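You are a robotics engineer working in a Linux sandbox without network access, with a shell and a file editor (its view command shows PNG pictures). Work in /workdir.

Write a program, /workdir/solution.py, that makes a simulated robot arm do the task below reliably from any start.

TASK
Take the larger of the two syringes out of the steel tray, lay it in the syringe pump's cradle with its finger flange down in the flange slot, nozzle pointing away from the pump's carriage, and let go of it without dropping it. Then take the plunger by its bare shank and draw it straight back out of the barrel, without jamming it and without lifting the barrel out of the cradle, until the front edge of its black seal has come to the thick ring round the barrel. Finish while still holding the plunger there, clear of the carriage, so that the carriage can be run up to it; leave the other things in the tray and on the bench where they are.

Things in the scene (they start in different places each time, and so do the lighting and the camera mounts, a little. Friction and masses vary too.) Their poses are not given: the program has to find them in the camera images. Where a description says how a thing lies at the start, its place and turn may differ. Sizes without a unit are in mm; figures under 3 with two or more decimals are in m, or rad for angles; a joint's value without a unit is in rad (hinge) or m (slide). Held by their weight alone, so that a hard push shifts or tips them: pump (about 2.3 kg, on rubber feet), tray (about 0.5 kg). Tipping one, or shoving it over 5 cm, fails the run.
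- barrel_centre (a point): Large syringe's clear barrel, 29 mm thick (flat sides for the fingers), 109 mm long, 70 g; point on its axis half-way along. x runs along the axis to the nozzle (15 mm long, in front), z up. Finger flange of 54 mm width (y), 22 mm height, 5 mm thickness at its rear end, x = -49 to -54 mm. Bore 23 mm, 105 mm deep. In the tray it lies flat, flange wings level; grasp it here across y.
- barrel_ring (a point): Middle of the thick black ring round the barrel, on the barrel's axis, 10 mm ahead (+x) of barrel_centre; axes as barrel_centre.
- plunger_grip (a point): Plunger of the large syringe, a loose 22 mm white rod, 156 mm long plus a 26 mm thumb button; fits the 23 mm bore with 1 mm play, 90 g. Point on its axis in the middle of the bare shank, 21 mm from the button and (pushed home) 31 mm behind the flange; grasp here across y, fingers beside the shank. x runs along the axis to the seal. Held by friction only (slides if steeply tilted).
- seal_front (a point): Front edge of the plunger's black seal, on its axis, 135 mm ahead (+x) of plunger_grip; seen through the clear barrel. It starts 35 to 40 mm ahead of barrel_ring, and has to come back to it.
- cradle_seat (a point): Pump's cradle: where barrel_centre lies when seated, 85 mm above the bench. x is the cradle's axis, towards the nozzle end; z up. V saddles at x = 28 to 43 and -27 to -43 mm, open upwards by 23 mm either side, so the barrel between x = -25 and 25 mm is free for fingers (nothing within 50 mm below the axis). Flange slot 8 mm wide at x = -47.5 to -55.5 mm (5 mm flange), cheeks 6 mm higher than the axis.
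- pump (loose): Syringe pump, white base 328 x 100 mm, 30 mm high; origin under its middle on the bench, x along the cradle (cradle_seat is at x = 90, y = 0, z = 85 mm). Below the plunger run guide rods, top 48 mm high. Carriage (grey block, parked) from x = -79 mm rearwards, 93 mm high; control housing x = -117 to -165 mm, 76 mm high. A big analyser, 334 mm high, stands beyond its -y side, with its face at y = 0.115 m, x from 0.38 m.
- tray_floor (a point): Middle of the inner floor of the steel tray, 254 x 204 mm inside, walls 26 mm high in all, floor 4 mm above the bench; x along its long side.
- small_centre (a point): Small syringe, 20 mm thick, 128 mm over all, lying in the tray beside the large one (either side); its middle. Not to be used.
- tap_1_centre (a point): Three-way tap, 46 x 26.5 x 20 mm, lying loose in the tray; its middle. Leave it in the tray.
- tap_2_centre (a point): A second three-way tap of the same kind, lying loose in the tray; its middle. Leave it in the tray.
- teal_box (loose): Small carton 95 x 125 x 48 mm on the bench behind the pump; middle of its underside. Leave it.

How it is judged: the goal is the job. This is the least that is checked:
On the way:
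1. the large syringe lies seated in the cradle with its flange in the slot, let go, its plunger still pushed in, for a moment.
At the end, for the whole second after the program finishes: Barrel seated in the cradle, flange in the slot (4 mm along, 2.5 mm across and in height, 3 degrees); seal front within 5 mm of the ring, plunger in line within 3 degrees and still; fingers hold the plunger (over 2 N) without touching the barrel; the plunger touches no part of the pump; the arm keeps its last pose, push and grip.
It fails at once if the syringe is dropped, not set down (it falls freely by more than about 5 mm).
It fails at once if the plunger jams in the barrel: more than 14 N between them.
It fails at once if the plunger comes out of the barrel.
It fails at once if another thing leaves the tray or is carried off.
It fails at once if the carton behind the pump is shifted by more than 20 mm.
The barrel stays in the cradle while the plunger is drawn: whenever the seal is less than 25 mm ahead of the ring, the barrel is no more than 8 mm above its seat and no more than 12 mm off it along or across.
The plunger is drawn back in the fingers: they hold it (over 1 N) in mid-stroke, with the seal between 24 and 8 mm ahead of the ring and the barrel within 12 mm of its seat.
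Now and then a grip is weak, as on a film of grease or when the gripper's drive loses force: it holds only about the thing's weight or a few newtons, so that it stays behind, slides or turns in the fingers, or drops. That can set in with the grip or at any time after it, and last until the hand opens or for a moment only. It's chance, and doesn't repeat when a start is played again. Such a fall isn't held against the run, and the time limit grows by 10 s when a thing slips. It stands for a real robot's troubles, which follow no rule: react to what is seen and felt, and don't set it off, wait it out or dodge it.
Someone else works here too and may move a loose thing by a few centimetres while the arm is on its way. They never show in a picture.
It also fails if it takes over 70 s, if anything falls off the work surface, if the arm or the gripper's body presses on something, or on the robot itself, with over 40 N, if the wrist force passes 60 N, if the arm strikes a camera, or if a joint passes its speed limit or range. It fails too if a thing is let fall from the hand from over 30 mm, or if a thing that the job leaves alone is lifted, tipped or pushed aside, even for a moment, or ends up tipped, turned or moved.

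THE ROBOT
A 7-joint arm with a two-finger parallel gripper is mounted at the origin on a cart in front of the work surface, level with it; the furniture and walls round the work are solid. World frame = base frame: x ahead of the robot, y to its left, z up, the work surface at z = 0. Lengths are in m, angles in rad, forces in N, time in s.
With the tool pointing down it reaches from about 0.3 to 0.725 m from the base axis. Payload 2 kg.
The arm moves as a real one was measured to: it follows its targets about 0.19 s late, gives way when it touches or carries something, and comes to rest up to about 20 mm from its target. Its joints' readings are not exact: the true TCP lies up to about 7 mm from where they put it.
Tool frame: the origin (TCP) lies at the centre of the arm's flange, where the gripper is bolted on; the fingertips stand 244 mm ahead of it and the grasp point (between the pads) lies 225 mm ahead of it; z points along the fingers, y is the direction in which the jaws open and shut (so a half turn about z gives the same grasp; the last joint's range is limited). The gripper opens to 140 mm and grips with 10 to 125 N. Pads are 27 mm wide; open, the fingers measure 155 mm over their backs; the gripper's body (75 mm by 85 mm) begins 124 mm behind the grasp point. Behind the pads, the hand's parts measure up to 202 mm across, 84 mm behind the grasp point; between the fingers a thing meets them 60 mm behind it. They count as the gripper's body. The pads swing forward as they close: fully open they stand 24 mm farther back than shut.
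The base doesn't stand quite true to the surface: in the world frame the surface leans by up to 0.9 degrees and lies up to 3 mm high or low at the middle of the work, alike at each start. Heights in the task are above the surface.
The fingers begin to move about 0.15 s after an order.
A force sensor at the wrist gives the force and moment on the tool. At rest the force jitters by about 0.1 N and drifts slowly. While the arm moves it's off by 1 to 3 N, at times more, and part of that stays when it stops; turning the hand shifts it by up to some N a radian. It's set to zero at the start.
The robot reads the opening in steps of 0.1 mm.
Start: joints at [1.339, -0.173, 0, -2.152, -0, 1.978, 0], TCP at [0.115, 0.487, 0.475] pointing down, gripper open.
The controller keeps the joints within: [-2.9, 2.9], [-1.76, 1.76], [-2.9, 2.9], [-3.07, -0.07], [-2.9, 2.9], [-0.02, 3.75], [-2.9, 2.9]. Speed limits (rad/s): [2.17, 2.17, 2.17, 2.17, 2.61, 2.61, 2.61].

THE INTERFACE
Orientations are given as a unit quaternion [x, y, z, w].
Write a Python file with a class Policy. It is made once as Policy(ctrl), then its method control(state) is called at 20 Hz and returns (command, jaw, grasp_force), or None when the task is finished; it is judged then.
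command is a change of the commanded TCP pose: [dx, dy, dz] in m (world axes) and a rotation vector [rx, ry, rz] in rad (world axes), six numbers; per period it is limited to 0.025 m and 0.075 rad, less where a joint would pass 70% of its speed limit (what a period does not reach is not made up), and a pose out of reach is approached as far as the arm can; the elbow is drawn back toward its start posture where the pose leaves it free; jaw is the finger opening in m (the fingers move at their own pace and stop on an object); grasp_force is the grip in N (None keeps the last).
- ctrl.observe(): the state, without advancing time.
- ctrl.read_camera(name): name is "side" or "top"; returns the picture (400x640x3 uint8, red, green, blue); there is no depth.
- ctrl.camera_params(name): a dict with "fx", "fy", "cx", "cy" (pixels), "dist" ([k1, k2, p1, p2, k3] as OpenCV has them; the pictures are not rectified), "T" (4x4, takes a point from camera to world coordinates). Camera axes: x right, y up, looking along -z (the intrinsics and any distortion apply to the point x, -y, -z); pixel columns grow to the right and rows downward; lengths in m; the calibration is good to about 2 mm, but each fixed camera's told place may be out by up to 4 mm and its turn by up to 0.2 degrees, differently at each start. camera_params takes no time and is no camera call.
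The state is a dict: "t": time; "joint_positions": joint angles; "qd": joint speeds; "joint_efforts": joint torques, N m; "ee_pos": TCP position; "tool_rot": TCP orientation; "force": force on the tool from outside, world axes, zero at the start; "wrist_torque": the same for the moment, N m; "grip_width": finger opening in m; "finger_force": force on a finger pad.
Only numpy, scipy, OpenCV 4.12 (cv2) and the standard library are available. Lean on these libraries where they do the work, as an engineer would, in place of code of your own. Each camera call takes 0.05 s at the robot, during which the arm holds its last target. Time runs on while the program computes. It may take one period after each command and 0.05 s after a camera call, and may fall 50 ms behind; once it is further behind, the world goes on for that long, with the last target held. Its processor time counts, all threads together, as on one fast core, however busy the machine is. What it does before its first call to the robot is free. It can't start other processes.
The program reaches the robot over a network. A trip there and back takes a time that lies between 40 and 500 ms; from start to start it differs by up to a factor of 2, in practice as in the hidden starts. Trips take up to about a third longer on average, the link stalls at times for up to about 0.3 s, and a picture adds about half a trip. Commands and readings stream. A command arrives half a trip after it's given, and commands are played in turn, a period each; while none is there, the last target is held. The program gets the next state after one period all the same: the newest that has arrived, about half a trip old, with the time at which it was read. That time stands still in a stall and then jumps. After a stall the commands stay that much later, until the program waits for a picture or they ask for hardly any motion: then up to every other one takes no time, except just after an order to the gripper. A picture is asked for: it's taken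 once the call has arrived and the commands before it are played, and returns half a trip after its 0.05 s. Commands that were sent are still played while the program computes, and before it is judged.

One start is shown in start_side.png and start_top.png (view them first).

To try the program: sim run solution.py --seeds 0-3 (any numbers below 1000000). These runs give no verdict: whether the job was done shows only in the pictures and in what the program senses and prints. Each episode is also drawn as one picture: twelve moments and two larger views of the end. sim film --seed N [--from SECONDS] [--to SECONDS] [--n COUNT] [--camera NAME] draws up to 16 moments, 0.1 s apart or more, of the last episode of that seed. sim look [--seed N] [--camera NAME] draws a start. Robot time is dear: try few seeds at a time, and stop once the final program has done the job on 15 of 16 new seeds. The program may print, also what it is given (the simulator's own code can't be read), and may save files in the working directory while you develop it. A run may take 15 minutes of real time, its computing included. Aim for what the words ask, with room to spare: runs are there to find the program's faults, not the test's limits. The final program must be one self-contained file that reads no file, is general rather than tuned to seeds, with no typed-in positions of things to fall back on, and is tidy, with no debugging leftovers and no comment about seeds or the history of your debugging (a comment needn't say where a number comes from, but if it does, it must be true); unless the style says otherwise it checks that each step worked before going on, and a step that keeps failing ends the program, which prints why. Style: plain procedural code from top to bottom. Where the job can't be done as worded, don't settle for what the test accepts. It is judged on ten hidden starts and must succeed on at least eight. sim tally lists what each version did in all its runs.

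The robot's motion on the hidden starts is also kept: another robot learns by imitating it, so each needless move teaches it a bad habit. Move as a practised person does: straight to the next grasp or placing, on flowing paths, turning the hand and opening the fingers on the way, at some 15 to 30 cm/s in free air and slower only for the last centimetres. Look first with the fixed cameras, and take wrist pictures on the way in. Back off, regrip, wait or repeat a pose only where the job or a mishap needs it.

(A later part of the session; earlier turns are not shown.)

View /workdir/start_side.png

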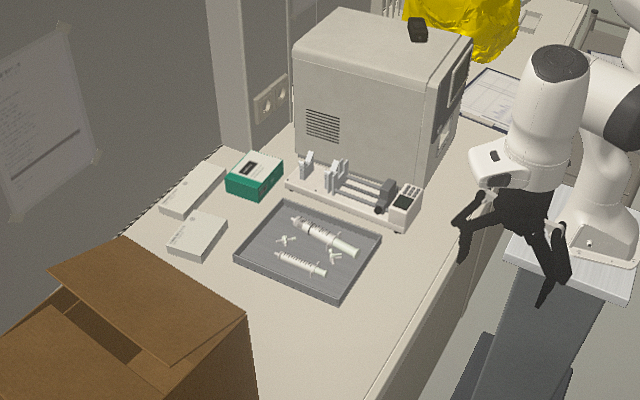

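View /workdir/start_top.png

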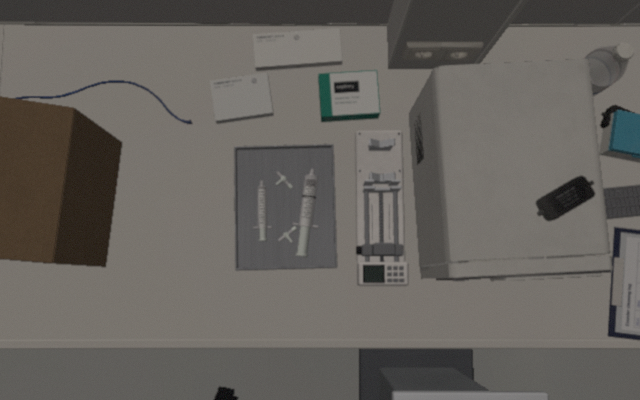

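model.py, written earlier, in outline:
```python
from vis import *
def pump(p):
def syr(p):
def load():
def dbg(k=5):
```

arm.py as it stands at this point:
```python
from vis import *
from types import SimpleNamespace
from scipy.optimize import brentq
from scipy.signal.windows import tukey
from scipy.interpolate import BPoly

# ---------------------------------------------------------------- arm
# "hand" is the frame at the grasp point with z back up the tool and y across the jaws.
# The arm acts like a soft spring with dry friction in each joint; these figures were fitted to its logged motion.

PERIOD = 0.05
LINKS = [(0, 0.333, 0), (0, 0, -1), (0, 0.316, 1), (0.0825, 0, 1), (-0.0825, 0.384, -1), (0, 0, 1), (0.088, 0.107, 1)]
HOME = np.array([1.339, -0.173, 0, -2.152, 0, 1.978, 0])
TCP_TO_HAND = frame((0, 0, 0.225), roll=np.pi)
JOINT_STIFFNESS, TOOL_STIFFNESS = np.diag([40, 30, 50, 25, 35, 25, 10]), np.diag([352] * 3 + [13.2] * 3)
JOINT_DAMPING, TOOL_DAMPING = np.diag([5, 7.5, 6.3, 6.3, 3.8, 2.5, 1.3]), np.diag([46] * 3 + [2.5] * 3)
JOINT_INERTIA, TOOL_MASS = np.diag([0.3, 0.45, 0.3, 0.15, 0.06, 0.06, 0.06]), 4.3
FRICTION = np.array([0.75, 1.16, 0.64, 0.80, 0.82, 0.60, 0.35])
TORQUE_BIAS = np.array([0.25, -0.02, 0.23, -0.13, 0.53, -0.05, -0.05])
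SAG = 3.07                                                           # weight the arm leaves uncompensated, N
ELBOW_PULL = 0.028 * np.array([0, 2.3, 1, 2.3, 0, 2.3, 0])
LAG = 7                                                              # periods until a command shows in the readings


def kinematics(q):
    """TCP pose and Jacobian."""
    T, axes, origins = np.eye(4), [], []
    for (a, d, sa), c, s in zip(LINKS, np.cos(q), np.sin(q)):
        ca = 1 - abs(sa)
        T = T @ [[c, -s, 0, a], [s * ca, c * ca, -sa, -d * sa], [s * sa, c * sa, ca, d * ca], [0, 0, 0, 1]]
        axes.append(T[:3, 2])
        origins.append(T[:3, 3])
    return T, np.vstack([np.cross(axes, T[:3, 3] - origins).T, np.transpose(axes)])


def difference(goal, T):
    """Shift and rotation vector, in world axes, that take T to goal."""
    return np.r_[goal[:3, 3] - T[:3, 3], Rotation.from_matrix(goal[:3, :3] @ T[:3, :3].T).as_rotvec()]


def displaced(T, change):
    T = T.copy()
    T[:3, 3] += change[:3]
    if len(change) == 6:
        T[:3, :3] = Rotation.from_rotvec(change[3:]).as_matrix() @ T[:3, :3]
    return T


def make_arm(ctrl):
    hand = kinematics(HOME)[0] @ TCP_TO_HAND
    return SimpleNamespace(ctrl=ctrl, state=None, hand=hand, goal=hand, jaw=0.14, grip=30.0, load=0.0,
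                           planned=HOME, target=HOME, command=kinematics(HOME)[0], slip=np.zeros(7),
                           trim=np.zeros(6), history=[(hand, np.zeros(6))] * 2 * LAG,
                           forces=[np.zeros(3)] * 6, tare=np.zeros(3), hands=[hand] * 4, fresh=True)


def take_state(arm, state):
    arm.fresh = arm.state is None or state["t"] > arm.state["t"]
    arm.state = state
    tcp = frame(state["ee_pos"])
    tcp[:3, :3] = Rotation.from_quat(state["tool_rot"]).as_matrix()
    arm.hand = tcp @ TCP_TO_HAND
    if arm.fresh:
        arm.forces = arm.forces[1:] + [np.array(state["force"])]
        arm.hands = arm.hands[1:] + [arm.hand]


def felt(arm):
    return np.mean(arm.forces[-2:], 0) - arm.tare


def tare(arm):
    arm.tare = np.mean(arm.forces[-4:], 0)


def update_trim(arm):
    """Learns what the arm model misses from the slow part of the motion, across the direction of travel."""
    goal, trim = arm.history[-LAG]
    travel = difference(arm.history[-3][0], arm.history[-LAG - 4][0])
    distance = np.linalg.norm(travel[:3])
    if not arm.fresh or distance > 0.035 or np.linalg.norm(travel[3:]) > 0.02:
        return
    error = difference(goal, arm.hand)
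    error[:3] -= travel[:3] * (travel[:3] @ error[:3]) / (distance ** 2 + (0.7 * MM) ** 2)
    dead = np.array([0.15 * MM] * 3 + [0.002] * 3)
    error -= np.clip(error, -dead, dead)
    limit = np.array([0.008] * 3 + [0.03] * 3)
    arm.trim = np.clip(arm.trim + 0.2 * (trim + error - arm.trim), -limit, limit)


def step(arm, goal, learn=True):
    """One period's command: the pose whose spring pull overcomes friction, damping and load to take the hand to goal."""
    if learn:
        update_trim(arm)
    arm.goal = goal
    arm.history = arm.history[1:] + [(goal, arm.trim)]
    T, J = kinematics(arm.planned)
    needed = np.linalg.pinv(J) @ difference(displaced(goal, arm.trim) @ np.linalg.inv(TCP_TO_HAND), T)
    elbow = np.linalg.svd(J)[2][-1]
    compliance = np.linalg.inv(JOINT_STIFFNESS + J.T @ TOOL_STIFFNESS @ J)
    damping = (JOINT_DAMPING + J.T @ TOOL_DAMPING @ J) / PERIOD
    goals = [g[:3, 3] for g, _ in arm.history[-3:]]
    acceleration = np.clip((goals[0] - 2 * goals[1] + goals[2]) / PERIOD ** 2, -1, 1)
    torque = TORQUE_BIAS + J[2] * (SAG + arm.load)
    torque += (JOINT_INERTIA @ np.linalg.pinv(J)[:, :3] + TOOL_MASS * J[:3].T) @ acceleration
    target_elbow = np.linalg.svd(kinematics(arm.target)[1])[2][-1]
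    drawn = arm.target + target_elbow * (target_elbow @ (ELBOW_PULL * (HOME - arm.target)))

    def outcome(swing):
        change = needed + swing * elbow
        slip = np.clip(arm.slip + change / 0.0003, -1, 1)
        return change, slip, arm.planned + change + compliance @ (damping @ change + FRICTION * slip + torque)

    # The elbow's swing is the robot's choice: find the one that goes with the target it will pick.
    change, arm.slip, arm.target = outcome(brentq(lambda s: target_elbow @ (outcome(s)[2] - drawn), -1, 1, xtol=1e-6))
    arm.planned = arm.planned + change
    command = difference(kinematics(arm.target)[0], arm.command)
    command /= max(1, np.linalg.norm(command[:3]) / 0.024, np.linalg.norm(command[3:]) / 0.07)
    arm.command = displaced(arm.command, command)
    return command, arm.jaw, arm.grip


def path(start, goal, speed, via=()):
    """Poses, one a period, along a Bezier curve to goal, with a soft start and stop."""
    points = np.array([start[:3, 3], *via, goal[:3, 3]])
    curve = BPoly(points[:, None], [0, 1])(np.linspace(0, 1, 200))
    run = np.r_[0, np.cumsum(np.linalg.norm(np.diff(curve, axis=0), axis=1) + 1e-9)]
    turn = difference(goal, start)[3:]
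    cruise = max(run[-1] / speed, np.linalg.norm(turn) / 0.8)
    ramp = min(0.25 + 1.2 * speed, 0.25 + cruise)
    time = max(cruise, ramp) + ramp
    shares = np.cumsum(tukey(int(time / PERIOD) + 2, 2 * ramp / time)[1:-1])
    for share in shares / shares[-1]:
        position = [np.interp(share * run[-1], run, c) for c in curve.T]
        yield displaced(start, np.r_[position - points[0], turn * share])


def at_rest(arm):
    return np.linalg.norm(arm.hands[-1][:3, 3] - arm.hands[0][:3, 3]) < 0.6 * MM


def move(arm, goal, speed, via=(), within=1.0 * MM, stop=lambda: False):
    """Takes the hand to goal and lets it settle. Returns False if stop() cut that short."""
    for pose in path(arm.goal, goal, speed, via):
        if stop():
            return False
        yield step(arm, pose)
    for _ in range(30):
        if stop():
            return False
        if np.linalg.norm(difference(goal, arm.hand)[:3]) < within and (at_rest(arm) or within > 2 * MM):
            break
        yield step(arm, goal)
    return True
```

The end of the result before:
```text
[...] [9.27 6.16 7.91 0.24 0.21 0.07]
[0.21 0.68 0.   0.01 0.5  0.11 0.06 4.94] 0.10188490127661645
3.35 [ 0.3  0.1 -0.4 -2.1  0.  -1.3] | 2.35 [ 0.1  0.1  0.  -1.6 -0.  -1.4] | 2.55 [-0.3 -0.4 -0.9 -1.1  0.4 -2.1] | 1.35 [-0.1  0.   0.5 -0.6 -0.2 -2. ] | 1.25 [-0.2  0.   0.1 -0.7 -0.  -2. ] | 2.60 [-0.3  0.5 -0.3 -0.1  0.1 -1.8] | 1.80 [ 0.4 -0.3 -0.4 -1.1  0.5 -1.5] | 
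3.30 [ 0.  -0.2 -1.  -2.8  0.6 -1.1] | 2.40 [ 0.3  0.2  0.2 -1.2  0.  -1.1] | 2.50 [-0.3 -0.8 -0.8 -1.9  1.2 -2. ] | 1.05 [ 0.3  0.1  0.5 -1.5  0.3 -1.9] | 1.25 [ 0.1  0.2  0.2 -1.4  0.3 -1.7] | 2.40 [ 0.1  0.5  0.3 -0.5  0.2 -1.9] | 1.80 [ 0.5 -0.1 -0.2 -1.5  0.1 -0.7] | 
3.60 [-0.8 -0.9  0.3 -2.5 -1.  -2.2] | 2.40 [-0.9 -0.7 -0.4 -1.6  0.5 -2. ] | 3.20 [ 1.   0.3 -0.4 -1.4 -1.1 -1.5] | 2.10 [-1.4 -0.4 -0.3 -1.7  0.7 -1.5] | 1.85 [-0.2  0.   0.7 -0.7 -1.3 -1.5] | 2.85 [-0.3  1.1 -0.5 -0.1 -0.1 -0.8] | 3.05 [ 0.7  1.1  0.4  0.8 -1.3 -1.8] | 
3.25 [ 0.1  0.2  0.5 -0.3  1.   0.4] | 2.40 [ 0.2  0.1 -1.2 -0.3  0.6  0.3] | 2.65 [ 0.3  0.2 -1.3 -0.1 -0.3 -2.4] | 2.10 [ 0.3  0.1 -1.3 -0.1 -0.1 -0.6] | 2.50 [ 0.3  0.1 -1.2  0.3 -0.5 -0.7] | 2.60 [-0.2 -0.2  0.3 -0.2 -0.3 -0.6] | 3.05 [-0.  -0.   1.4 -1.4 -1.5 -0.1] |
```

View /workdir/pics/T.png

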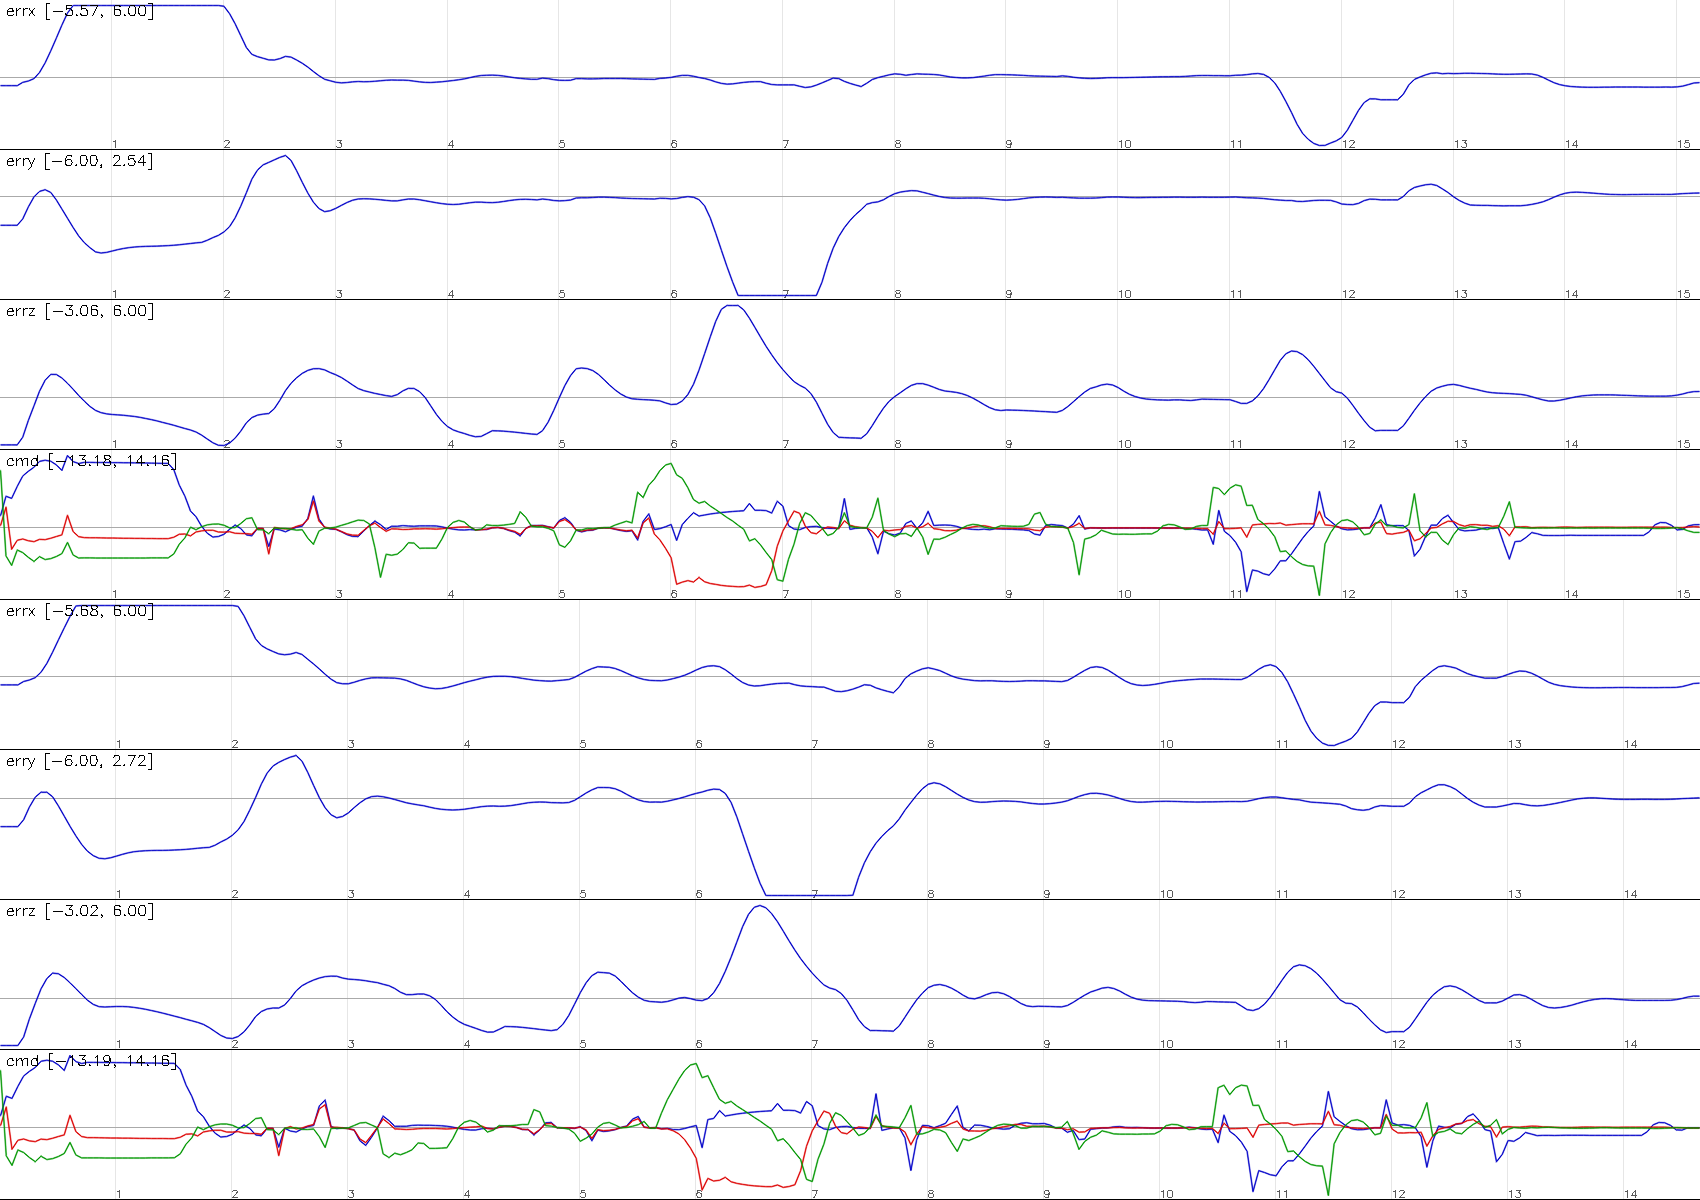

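```bash
cd /workdir; sed -i 's/np.diag(\[0.3, 0.45, 0.3, 0.15, 0.06, 0.06, 0.06\]), 4.3/np.diag([0.21, 0.68, 0, 0, 0.3, 0.11, 0.06]), 4.9/; s/FRICTION \* slip/0.9 * FRICTION * slip/; s/arm.trim + 0.2 \*/arm.trim + 0.15 */' arm.py
cat > job.py <<'E'
from arm import *
from shapes import *

# ---------------------------------------------------------------- seeing the things
# Poses of things are as the side camera has them; arm.shift takes the arm's readings into that frame.

BENCH = frame((0.52, 0.33, 0), pitch=np.radians(0.42), roll=np.radians(-0.14)) @ frame((-0.52, -0.33, 0))
WORK_CENTRE = np.array([0.52, 0.3, 0])
SEAT = frame((90 * MM, 0, 85 * MM))
LYING = 18.5 * MM
GRIP_ON_BARREL = np.array([-6, 0, 10]) * MM
ANALYSER_FACE = 0.115


class Stop(Exception):
    pass


def on_bench(x, y, yaw, height=0.0):
    return BENCH @ frame((x, y, height), yaw)


def picture(arm, name="side"):
    image = arm.ctrl.read_camera(name)
    take_state(arm, arm.ctrl.observe())
    return image.mean(2, dtype=np.float32)


def syringe_bodies(T, slide):
    return [(BARREL, T), (PLUNGER, T @ frame((slide, 0, 0)))]


def finger_shape(opening):
    half, tip = opening / 2 / MM, -19 + 24 * (opening / 0.14) ** 2.4
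    shape = [box((-40, 40), (-70, 70), (100, 260), None)]
    for s in (-1, 1):
        shape += [box((-13.5, 13.5), (s * half, s * (half + 7.5)), (tip, tip + 65), 0.1),
                  prism((-19, 19), [(s * (half - 1), tip + 62), (s * (half + 22), tip + 55), (s * 72, 140), (0, 140)], None)]
    return shape


def see_fingers(arm, cam, gray, others):
    shape = finger_shape(arm.state["grip_width"])
    place = lambda shift: [(shape, displaced(arm.hand, shift))]
    shift, quality = fit(cam, gray, place, arm.shift, [5 * MM, 5 * MM, 2 * MM], others, blurs=(2.5, 2, 1, 0.7, 0.7))
    print('fingers', (shift * 1e3).round(1), round(quality, 2))
    if quality > 0.6:
        arm.shift = shift
    return place(arm.shift)


def see_pump(cam, gray, last=None, others=()):
    place = lambda v: [(PUMP, on_bench(*v))]
    spread = [0.01, 0.01, 0.05]
    if last is not None:
        values, quality = fit(cam, gray, place, last, spread, others, blurs=(1, 0.7))
        print('pump', (values * [1e3, 1e3, 57.3]).round(1), round(quality, 2))
        if quality > 0.75 and np.abs(values - last)[:2].max() < 1.5 * MM:
            return values
    *guess, score = search(cam, gray, PUMP, WORK_CENTRE + [0, -0.1, 0], 0.22, np.radians(np.arange(-24, 25, 4)), 0.9)
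    values, quality = fit(cam, gray, place, guess, spread, others, blurs=(2, 1.5, 1, 0.7, 0.7))
    print('pump*', (values * [1e3, 1e3, 57.3]).round(1), round(quality, 2), round(score, 2))
    if quality < 0.4:
        raise Stop("the pump is not to be seen")
    return values


def see_lying(cam, gray, last=None, others=()):
    place = lambda v: syringe_bodies(on_bench(*v[:3], LYING), v[3])
    spread = [0.01, 0.01, 0.05, 0.003]
    if last is not None:
        values, quality = fit(cam, gray, place, last, spread, others, blurs=(1, 0.7, 0.7))
        print('lying', (values * [1e3, 1e3, 57.3, 1e3]).round(1), round(quality, 2))
        if quality > 0.7 and np.abs(values - last)[:2].max() < 2 * MM:
            return values
    *guess, score = search(cam, gray, BARREL + PLUNGER, WORK_CENTRE + [0, 0.1, LYING], 0.2, np.radians(np.arange(-32, 33, 4)), 0.7)
    values, quality = fit(cam, gray, place, [*guess, -2.5 * MM], spread, others, blurs=(1.5, 1.5, 1, 0.7, 0.7))
    print('lying*', (values * [1e3, 1e3, 57.3, 1e3]).round(1), round(quality, 2), round(score, 2))
    if quality < 0.6:
        raise Stop("the large syringe is not to be seen lying in the tray")
    return values


def nudged(T, v):
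    return T @ frame(v[:3], v[3], v[4])


def see_syringe(cam, gray, T, slide, spread, others):
    place = lambda v: syringe_bodies(nudged(T, v), v[5])
    values, quality = fit(cam, gray, place, [0, 0, 0, 0, 0, slide], spread, others, blurs=(1.5, 1, 0.7, 0.7))
    print('syringe', (values * [1e3, 1e3, 1e3, 57.3, 57.3, 1e3]).round(1), round(quality, 2))
    return nudged(T, values), values[5], quality


def reading(arm, T):
    return displaced(T, -arm.shift)


def above(T, height):
    return displaced(T, UP * height)


def set_jaw(arm, opening, rate=1.0):
    """Works the fingers with the hand held still, until they have stopped."""
    widths = []
    for _ in range(40):
        arm.jaw += np.clip(opening - arm.jaw, -rate * PERIOD, rate * PERIOD)
        yield step(arm, arm.goal, learn=False)
        if arm.fresh:
            widths.append(arm.state["grip_width"])
        if abs(widths[-1] - opening) < 1.5 * MM if widths else False:
            return
        if opening < widths[-1] and arm.state["finger_force"] > 0.6 * arm.grip and np.ptp(widths[-2:]) < 0.3 * MM:
            return


def press(arm, across, deepest):
    """Lowers the hand until it bears down with a few newtons, giving way across so that the V can centre the barrel."""
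    goal, calm = arm.goal, 0
    for _ in range(120):
        force = felt(arm)
        side = force @ across
        sink = np.clip(5 * MM * (3.5 - force[2]), -0.01, 0.02) * (goal[2, 3] > deepest)
        slide = 3 * MM * (side - np.clip(side, -0.4, 0.4))
        goal = displaced(goal, (slide * across - sink * UP) * PERIOD)
        yield step(arm, goal, learn=np.linalg.norm(force) < 0.8)
        calm = calm + 1 if force[2] > 2.5 and abs(side) < 0.9 and at_rest(arm) else 0
        if calm >= 2:
            return True
    return False


def job(arm):
    cam = make_camera(arm.ctrl.camera_params("side"))
    arm.shift = np.zeros(3)
    gray = picture(arm)
    pump = see_pump(cam, gray)
    lying = see_lying(cam, gray)
    lean = LEAN
    grasp = lambda: reading(arm, on_bench(*lying[:3], LYING) @ frame(roll=-lean) @ frame(GRIP_ON_BARREL))
    arm.jaw = 0.043
    mark(arm, 'approach')
    yield from move(arm, above(grasp(), 0.04), 0.28, [above(grasp(), 0.1)[:3, 3]], within=2 * MM)
    gray = picture(arm)
    fingers = see_fingers(arm, cam, gray, syringe_bodies(on_bench(*lying[:3], LYING), lying[3]))
    lying = see_lying(cam, gray, lying, fingers)
    tare(arm)
    mark(arm, 'descend')
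    yield from move(arm, grasp(), 0.07, [above(grasp(), 0.04)[:3, 3]], stop=lambda: felt(arm)[2] > 3)
    mark(arm, 'close')
    tare(arm)
    yield from set_jaw(arm, 0.02, 0.06)
    gray = picture(arm)
    fingers = see_fingers(arm, cam, gray, syringe_bodies(on_bench(*lying[:3], LYING), lying[3]))
    lying = see_lying(cam, gray, lying, fingers)
    held = np.linalg.inv(displaced(arm.hand, arm.shift)) @ on_bench(*lying[:3], LYING)
    print('held', (held[:3, 3] * 1e3).round(1), np.degrees(Rotation.from_matrix(held[:3, :3]).as_rotvec()).round(1))
    arm.load = 1.57
    mark(arm, 'carry')
    seat = on_bench(*pump) @ SEAT
    held = frame(held[:3, 3], roll=lean)
    hover = above(reading(arm, seat @ np.linalg.inv(held)), 0.028)
    top = hover[2, 3] + 0.045
    yield from move(arm, hover, 0.22, [[*arm.goal[:2, 3], top], [*hover[:2, 3], top]], within=1.5 * MM)
    gray = picture(arm)
    expected = displaced(arm.hand, arm.shift) @ held
    slide = lying[3]
    fingers = see_fingers(arm, cam, gray, syringe_bodies(expected, slide) + [(PUMP, on_bench(*pump))])
    pump = see_pump(cam, gray, pump, fingers + syringe_bodies(expected, slide))
    seat = on_bench(*pump) @ SEAT
    syringe, _, quality = see_syringe(cam, gray, expected, slide, [5 * MM, 5 * MM, 0.1 * MM, 0.02, 0.002, 1 * MM], fingers + [(PUMP, on_bench(*pump))])
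    now = np.linalg.inv(displaced(arm.hand, arm.shift)) @ syringe
    print('held', (now[:3, 3] * 1e3).round(1), np.degrees(Rotation.from_matrix(now[:3, :3]).as_rotvec()).round(1))
    aim = reading(arm, seat @ np.linalg.inv(now))
    mark(arm, 'align')
    yield from move(arm, above(aim, 0.021), 0.04, within=0.7 * MM)
    tare(arm)
    mark(arm, 'press')
    ok = yield from press(arm, seat[:3, 1], aim[2, 3] - 0.015)
    print('pressed', ok, (difference(arm.hand, aim) * 1e3).round(1))
    seated = arm.hand
    picture(arm)
    if seated[2, 3] - aim[2, 3] > 0.008:
        raise Stop('on cheek')
    mark(arm, 'release')
    arm.load = 0
    arm.goal = seated
    yield from set_jaw(arm, 0.040)
    mark(arm, 'hop')
    shank = displaced(seated, seat[:3, 0] * (-85 * MM + slide + now[0, 3]) - seated[:3, 2] * 4 * MM)
    lift = seated[:3, 2] * 0.058
    yield from move(arm, shank, 0.15, [seated[:3, 3] + lift, shank[:3, 3] + lift], within=0.7 * MM)
    gray = picture(arm)
    fingers = see_fingers(arm, cam, gray, syringe_bodies(seat, slide) + [(PUMP, on_bench(*pump))])
    syringe, slide2, quality = see_syringe(cam, gray, seat, slide, [3 * MM, 0.1 * MM, 3 * MM, 0.002, 0.02, 3 * MM], fingers + [(PUMP, on_bench(*pump))])
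    print('hand in seat', (np.linalg.inv(seat) @ displaced(arm.hand, arm.shift))[:3, 3].round(4) * 1e3)
    tare(arm)
    mark(arm, 'close2')
    arm.grip = 15
    yield from set_jaw(arm, 0.014, 0.04)
    mark(arm, 'draw')
    yield from move(arm, displaced(shank, -seat[:3, 0] * (0.040 + slide)), 0.04)
    gray = picture(arm)
    fingers = see_fingers(arm, cam, gray, syringe_bodies(seat, -0.04) + [(PUMP, on_bench(*pump))])
    syringe, slide2, quality = see_syringe(cam, gray, seat, -0.04, [3 * MM, 0.1 * MM, 3 * MM, 0.002, 0.02, 3 * MM], fingers + [(PUMP, on_bench(*pump))])
    mark(arm, 'end')

LEAN = 0.0
def mark(arm, s): print('%.2f %s' % (arm.state['t'], s))


class Policy:
    def __init__(self, ctrl):
        self.arm = make_arm(ctrl)
        self.steps = job(self.arm)

    def control(self, state):
        take_state(self.arm, state)
        try:
            return next(self.steps, None)
        except Stop as reason:
            print("Stopped:", reason)
            return None
E
cat > devtail.py <<'E'

import pickle, time as _time
_Base = Policy
class _Ctrl:
    def __init__(s, c, o): s.c = c; s.o = o
    def observe(s): return s.c.observe()
    def camera_params(s, n): return s.c.camera_params(n)
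    def read_camera(s, n):
        im = s.c.read_camera(n); s.o.pics.append(dict(name=n, im=im, st=s.c.observe(), i=len(s.o.log))); return im
class Policy(_Base):
    def __init__(s, ctrl):
        s.log = []; s.pics = []; s.raw = ctrl
        super().__init__(_Ctrl(ctrl, s))
    def control(s, st):
        r = None
        try:
            r = super().control(st)
        finally:
            if r is None:
                par = {n: s.raw.camera_params(n) for n in ('top', 'side')}
                key = '%.5f' % par['top']['T'][0][3]
                print('log', key)
                pickle.dump(dict(log=s.log, pics=s.pics, par=par), open('d/r_%s.pk' % key, 'wb'))
        if r is not None:
            a = s.arm
            s.log.append(dict(st, goal=a.goal, hand=a.hand, cmd=a.command, trim=a.trim, jaw=a.jaw, tare=a.tare, load=a.load))
        return r
E
cat > build.sh <<'E'
cat vis.py shapes.py arm.py job.py | grep -v '^from \(vis\|arm\|shapes\) import' | cat - devtail.py > dev.py
E
cat > pl.py <<'E'
import sys,pickle,kin
from arm import *
def show(key,t0=0,t1=99):
    D=pickle.load(open('d/r_%s.pk'%key,'rb'));L=D['log'];ix=[i for i,l in enumerate(L) if t0<=l['t']<=t1];t=np.array([L[i]['t'] for i in ix])
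    E=np.array([difference(L[i]['hand'],L[max(i-6,0)]['goal']) for i in ix]);F=np.array([L[i]['force'] for i in ix]);H=np.array([L[i]['hand'][:3,3] for i in ix]);g=lambda k:np.array([L[i][k] for i in ix])
    c=lambda A,lim=1e9:[(t,np.clip(A[:,j],-lim,lim)) for j in range(3)]
    kin.plot([('err mm',c(E*1e3,5)),('err deg',c(E[:,3:]*57.3,1.5)),('trim',c(g('trim')*1e3)),('F',c(F-g('tare'),8)),('Fz raw',[(t,F[:,2])]),('Tq',c(g('wrist_torque'))),('z',[(t,np.clip(H[:,2],0,.15)*1e3)]),('w, ff',[(t,np.clip(g('grip_width')*1e3,0,50)),(t,g('finger_force'))])],'pics/P.png',H=150)
    cam=make_camera(D['par']['side']);I=[]
    for p in D['pics'][1:]:
        if p['name']!='side':continue
        s=p['st'];u=project(cam,s['ee_pos']+Rotation.from_quat(s['tool_rot']).apply([0,0,.225]))[0].astype(int)
        I.append(cv2.resize(p['im'][u[1]-35:u[1]+45,u[0]-50:u[0]+70,::-1],None,fx=5,fy=5,interpolation=cv2.INTER_CUBIC))
    while len(I)%3:I.append(I[0]*0)
    cv2.imwrite('pics/I.png',np.vstack([np.hstack(I[k:k+3]) for k in range(0,len(I),3)]))
if __name__=='__main__': show(sys.argv[1],*map(float,sys.argv[2:]))
E
sh build.sh; sim run dev.py --seeds 2 | tee o.txt; python3 pl.py $(grep -o 'log .*' o.txt | cut -d' ' -f2)
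```

View /workdir/pics/P.png

View /workdir/pics/I.png

```text
seed 2: ran (9.53 s, 0.73 s of it while the program computed)
  peaks (forces smoothed over 0.04 s; joint_speed as a share of its limit): {'wrist_N': 1.62, 'joint_speed': 0.24}
  printed:
    pump* [476.1 246.5  -7. ] 0.87 0.84
    lying* [487.9 490.7 -12.9  -2.2] 0.71 0.8
    0.26 approach
    fingers [ 1.2  0.3 -7. ] 0.9
    lying [488.4 490.3 -13.1  -3.1] 0.81
    4.67 descend
    6.75 close
    fingers [  3.3  -2.  -10.8] 0.8
    lying [488.5 493.3 -13.   -3.2] 0.78
    lying* [455.3 320.8  -6.3  -3.6] 0.51 0.7
    Stopped: the large syringe is not to be seen lying in the tray
    log 0.40468
seed 2 drawn, picture: /workdir/pics/film_14_2.png
1 run
```

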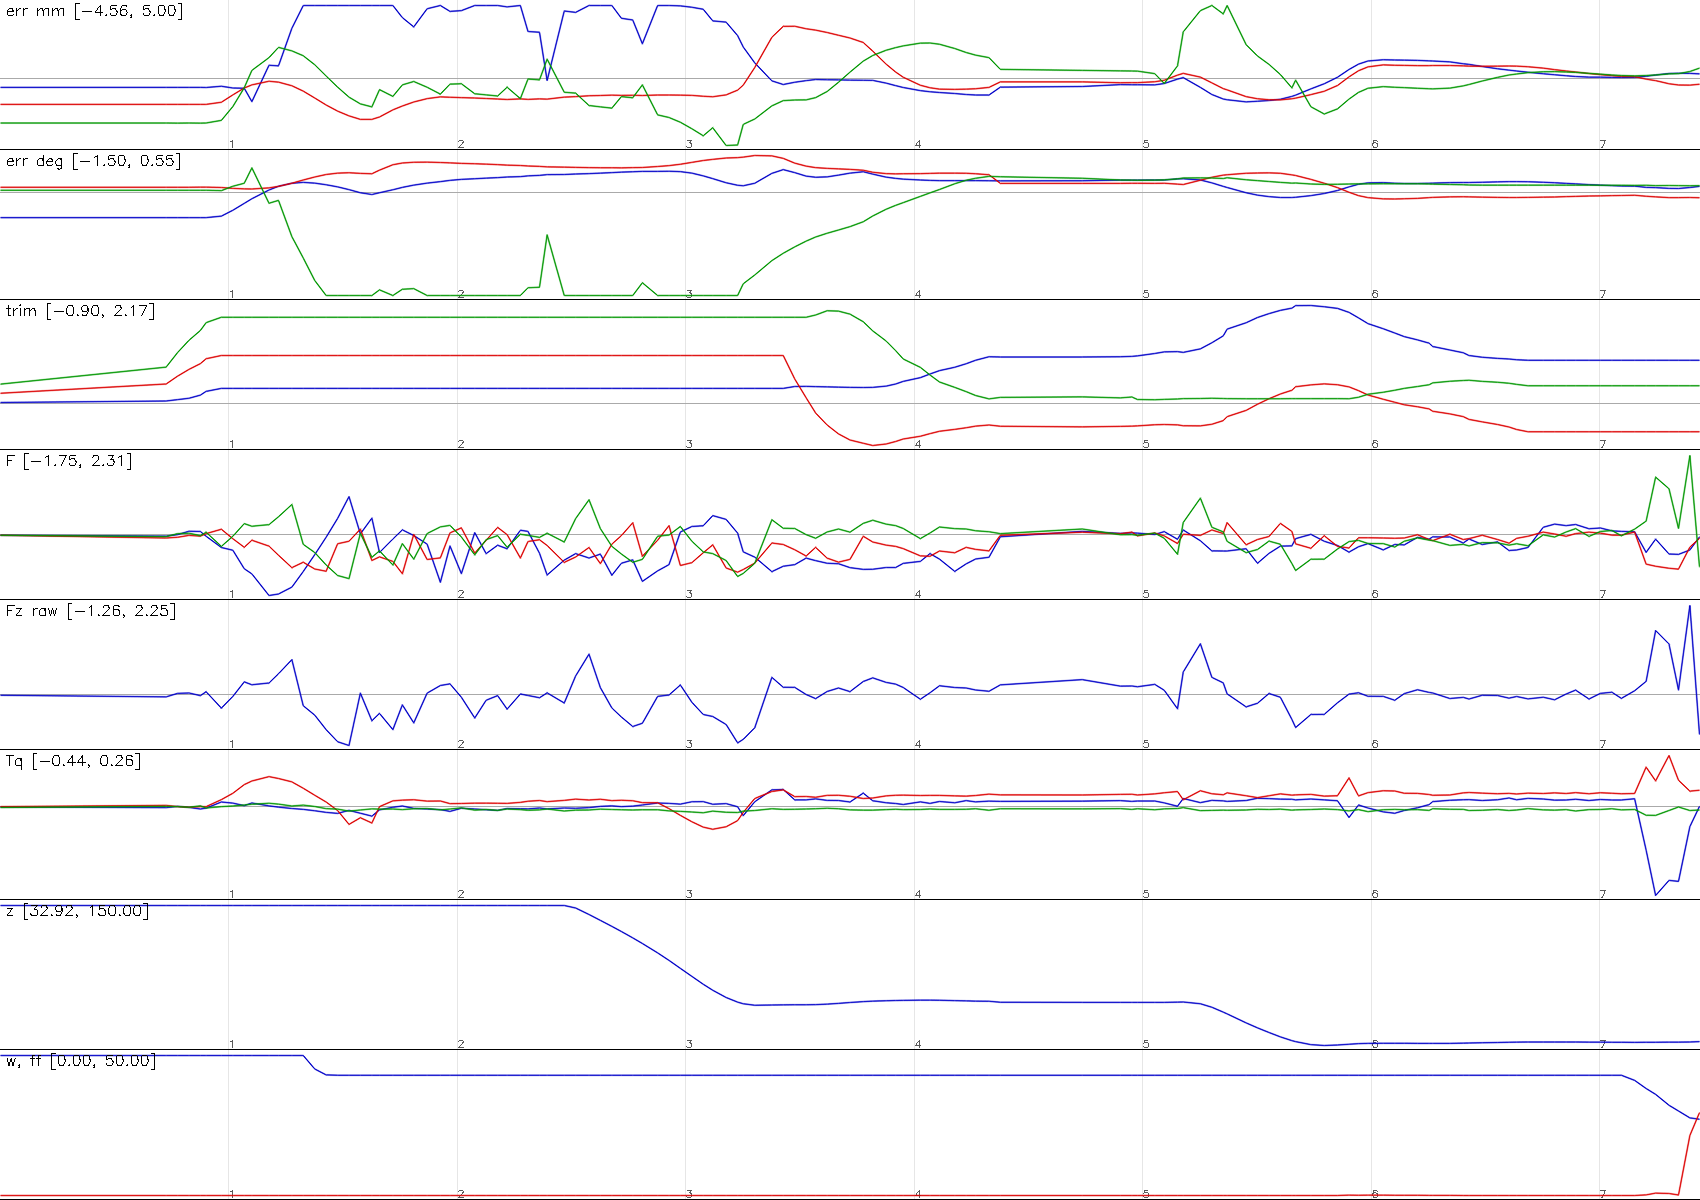

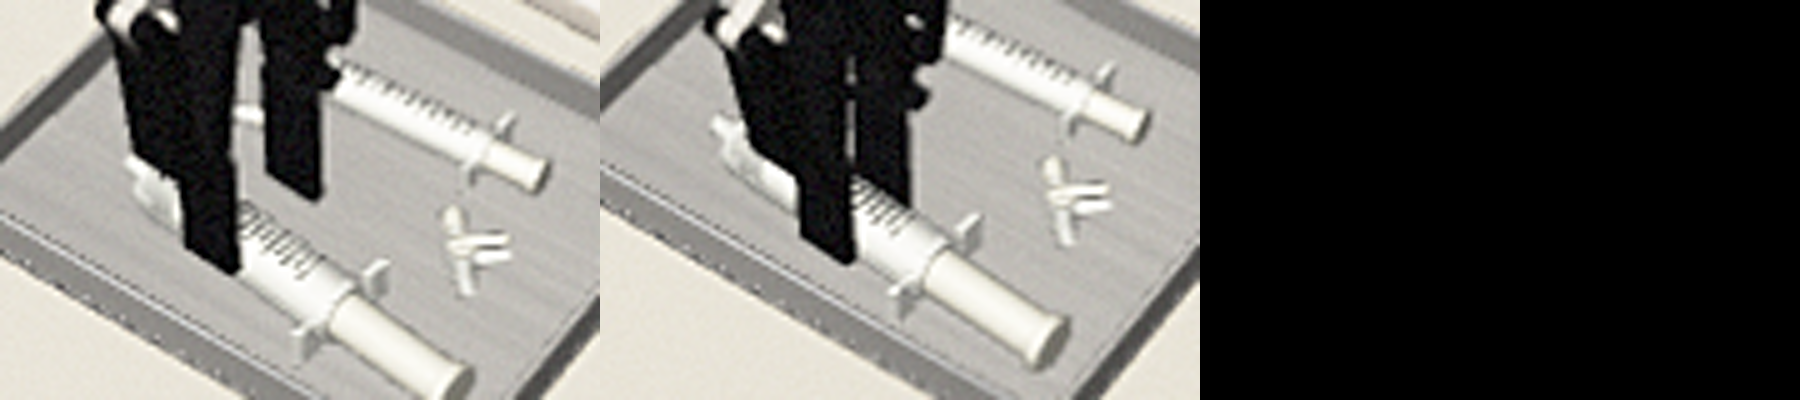

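```bash
cd /workdir; cat > t8.py <<'E'
from job import *
from model import dbg,stack
import pickle,glob,vis
np.set_printoptions(precision=2,suppress=True,linewidth=200)
V=[]
for f in sorted(glob.glob('d/m*.pk')):
    D=pickle.load(open(f,'rb'));cam=make_camera(D['par']['side'])
    V+=[(cam,p['side'],p['st'],f) for p in D['pics'][1:]]
D=pickle.load(open('d/r_0.40468.pk','rb'));V+=[(make_camera(D['par']['side']),D['pics'][1]['im'],D['pics'][1]['st'],'r')]
def shp(opening,w=13.5,th=7.5,dh=0):
    half, tip = opening / 2 / MM+dh, -19 + 24 * (opening / 0.14) ** 2.4
    shape = [box((-40, 40), (-70, 70), (100, 260), None)]
    for s in (-1, 1):
        shape += [box((-w, w), (s * half, s * (half + th)), (tip, tip + 65), 0.1),
                  prism((-19, 19), [(s * (half - 1), tip + 62), (s * (half + 22), tip + 55), (s * 72, 140), (0, 140)], None)]
    return shape
I=[]
for cam,im,st,f in V:
    a=make_arm(None);take_state(a,st);g=im.mean(2,dtype=np.float32);o=[]
    for kw in(dict(w=13),dict(w=14),dict(th=6),dict(th=9),dict(dh=1),dict(dh=-1),{}):
        S=shp(st['grip_width'],**kw);v,q=fit(cam,g,lambda v:[(S,displaced(a.hand,[*v,0]))],[0,0],[.005,.005],blurs=(2.5,2,1,.7,.7,.7));o.append(q*100)
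    print(f,a.hand[:3,3],v*1e3,np.array(o));I.append(dbg(6))
cv2.imwrite('pics/T.png',np.hstack([np.pad(s,[(0,1400-len(s)),(0,0)]) for s in(stack(I[:3]),stack(I[3:6]),stack(I[6:]))]))
E
python3 t8.py
```

View /workdir/pics/T.png

```text
d/m1799216276735.pk [0.54 0.42 0.11] [-11.34   6.62] [79.8  79.34 82.4  78.93 77.97 80.3  79.56]
d/m1799216276735.pk [0.54 0.42 0.08] [-9.15  7.01] [66.62 62.77 82.47 46.82 45.17 84.48 62.92]
d/m1799216276735.pk [0.59 0.23 0.16] [-11.81  10.86] [79.73 71.69 73.43 73.96 74.62 70.35 75.3 ]
d/m1799216276735.pk [0.5  0.23 0.15] [-10.98   9.54] [91.69 86.95 93.54 82.48 82.54 93.14 89.62]
d/m1799216766148.pk [0.52 0.42 0.08] [-9.57  1.13] [88.05 82.64 89.45 77.85 80.28 88.58 85.35]
d/m1799216766148.pk [0.6  0.26 0.14] [-8.68  2.97] [87.73 79.72 86.57 79.47 81.04 83.92 85.01]
d/m1799216784788.pk [0.52 0.42 0.08] [-3.91 -5.93] [33.89 68.55 43.65 59.39 55.96 44.29 46.89]
d/m1799216784788.pk [0.6  0.26 0.14] [-7.41 -5.21] [91.39 87.14 93.98 83.5  84.66 91.89 89.01]
r [0.48 0.49 0.07] [-1.81  5.51] [88.79 83.8  90.52 76.14 76.23 85.26 86.39]
```

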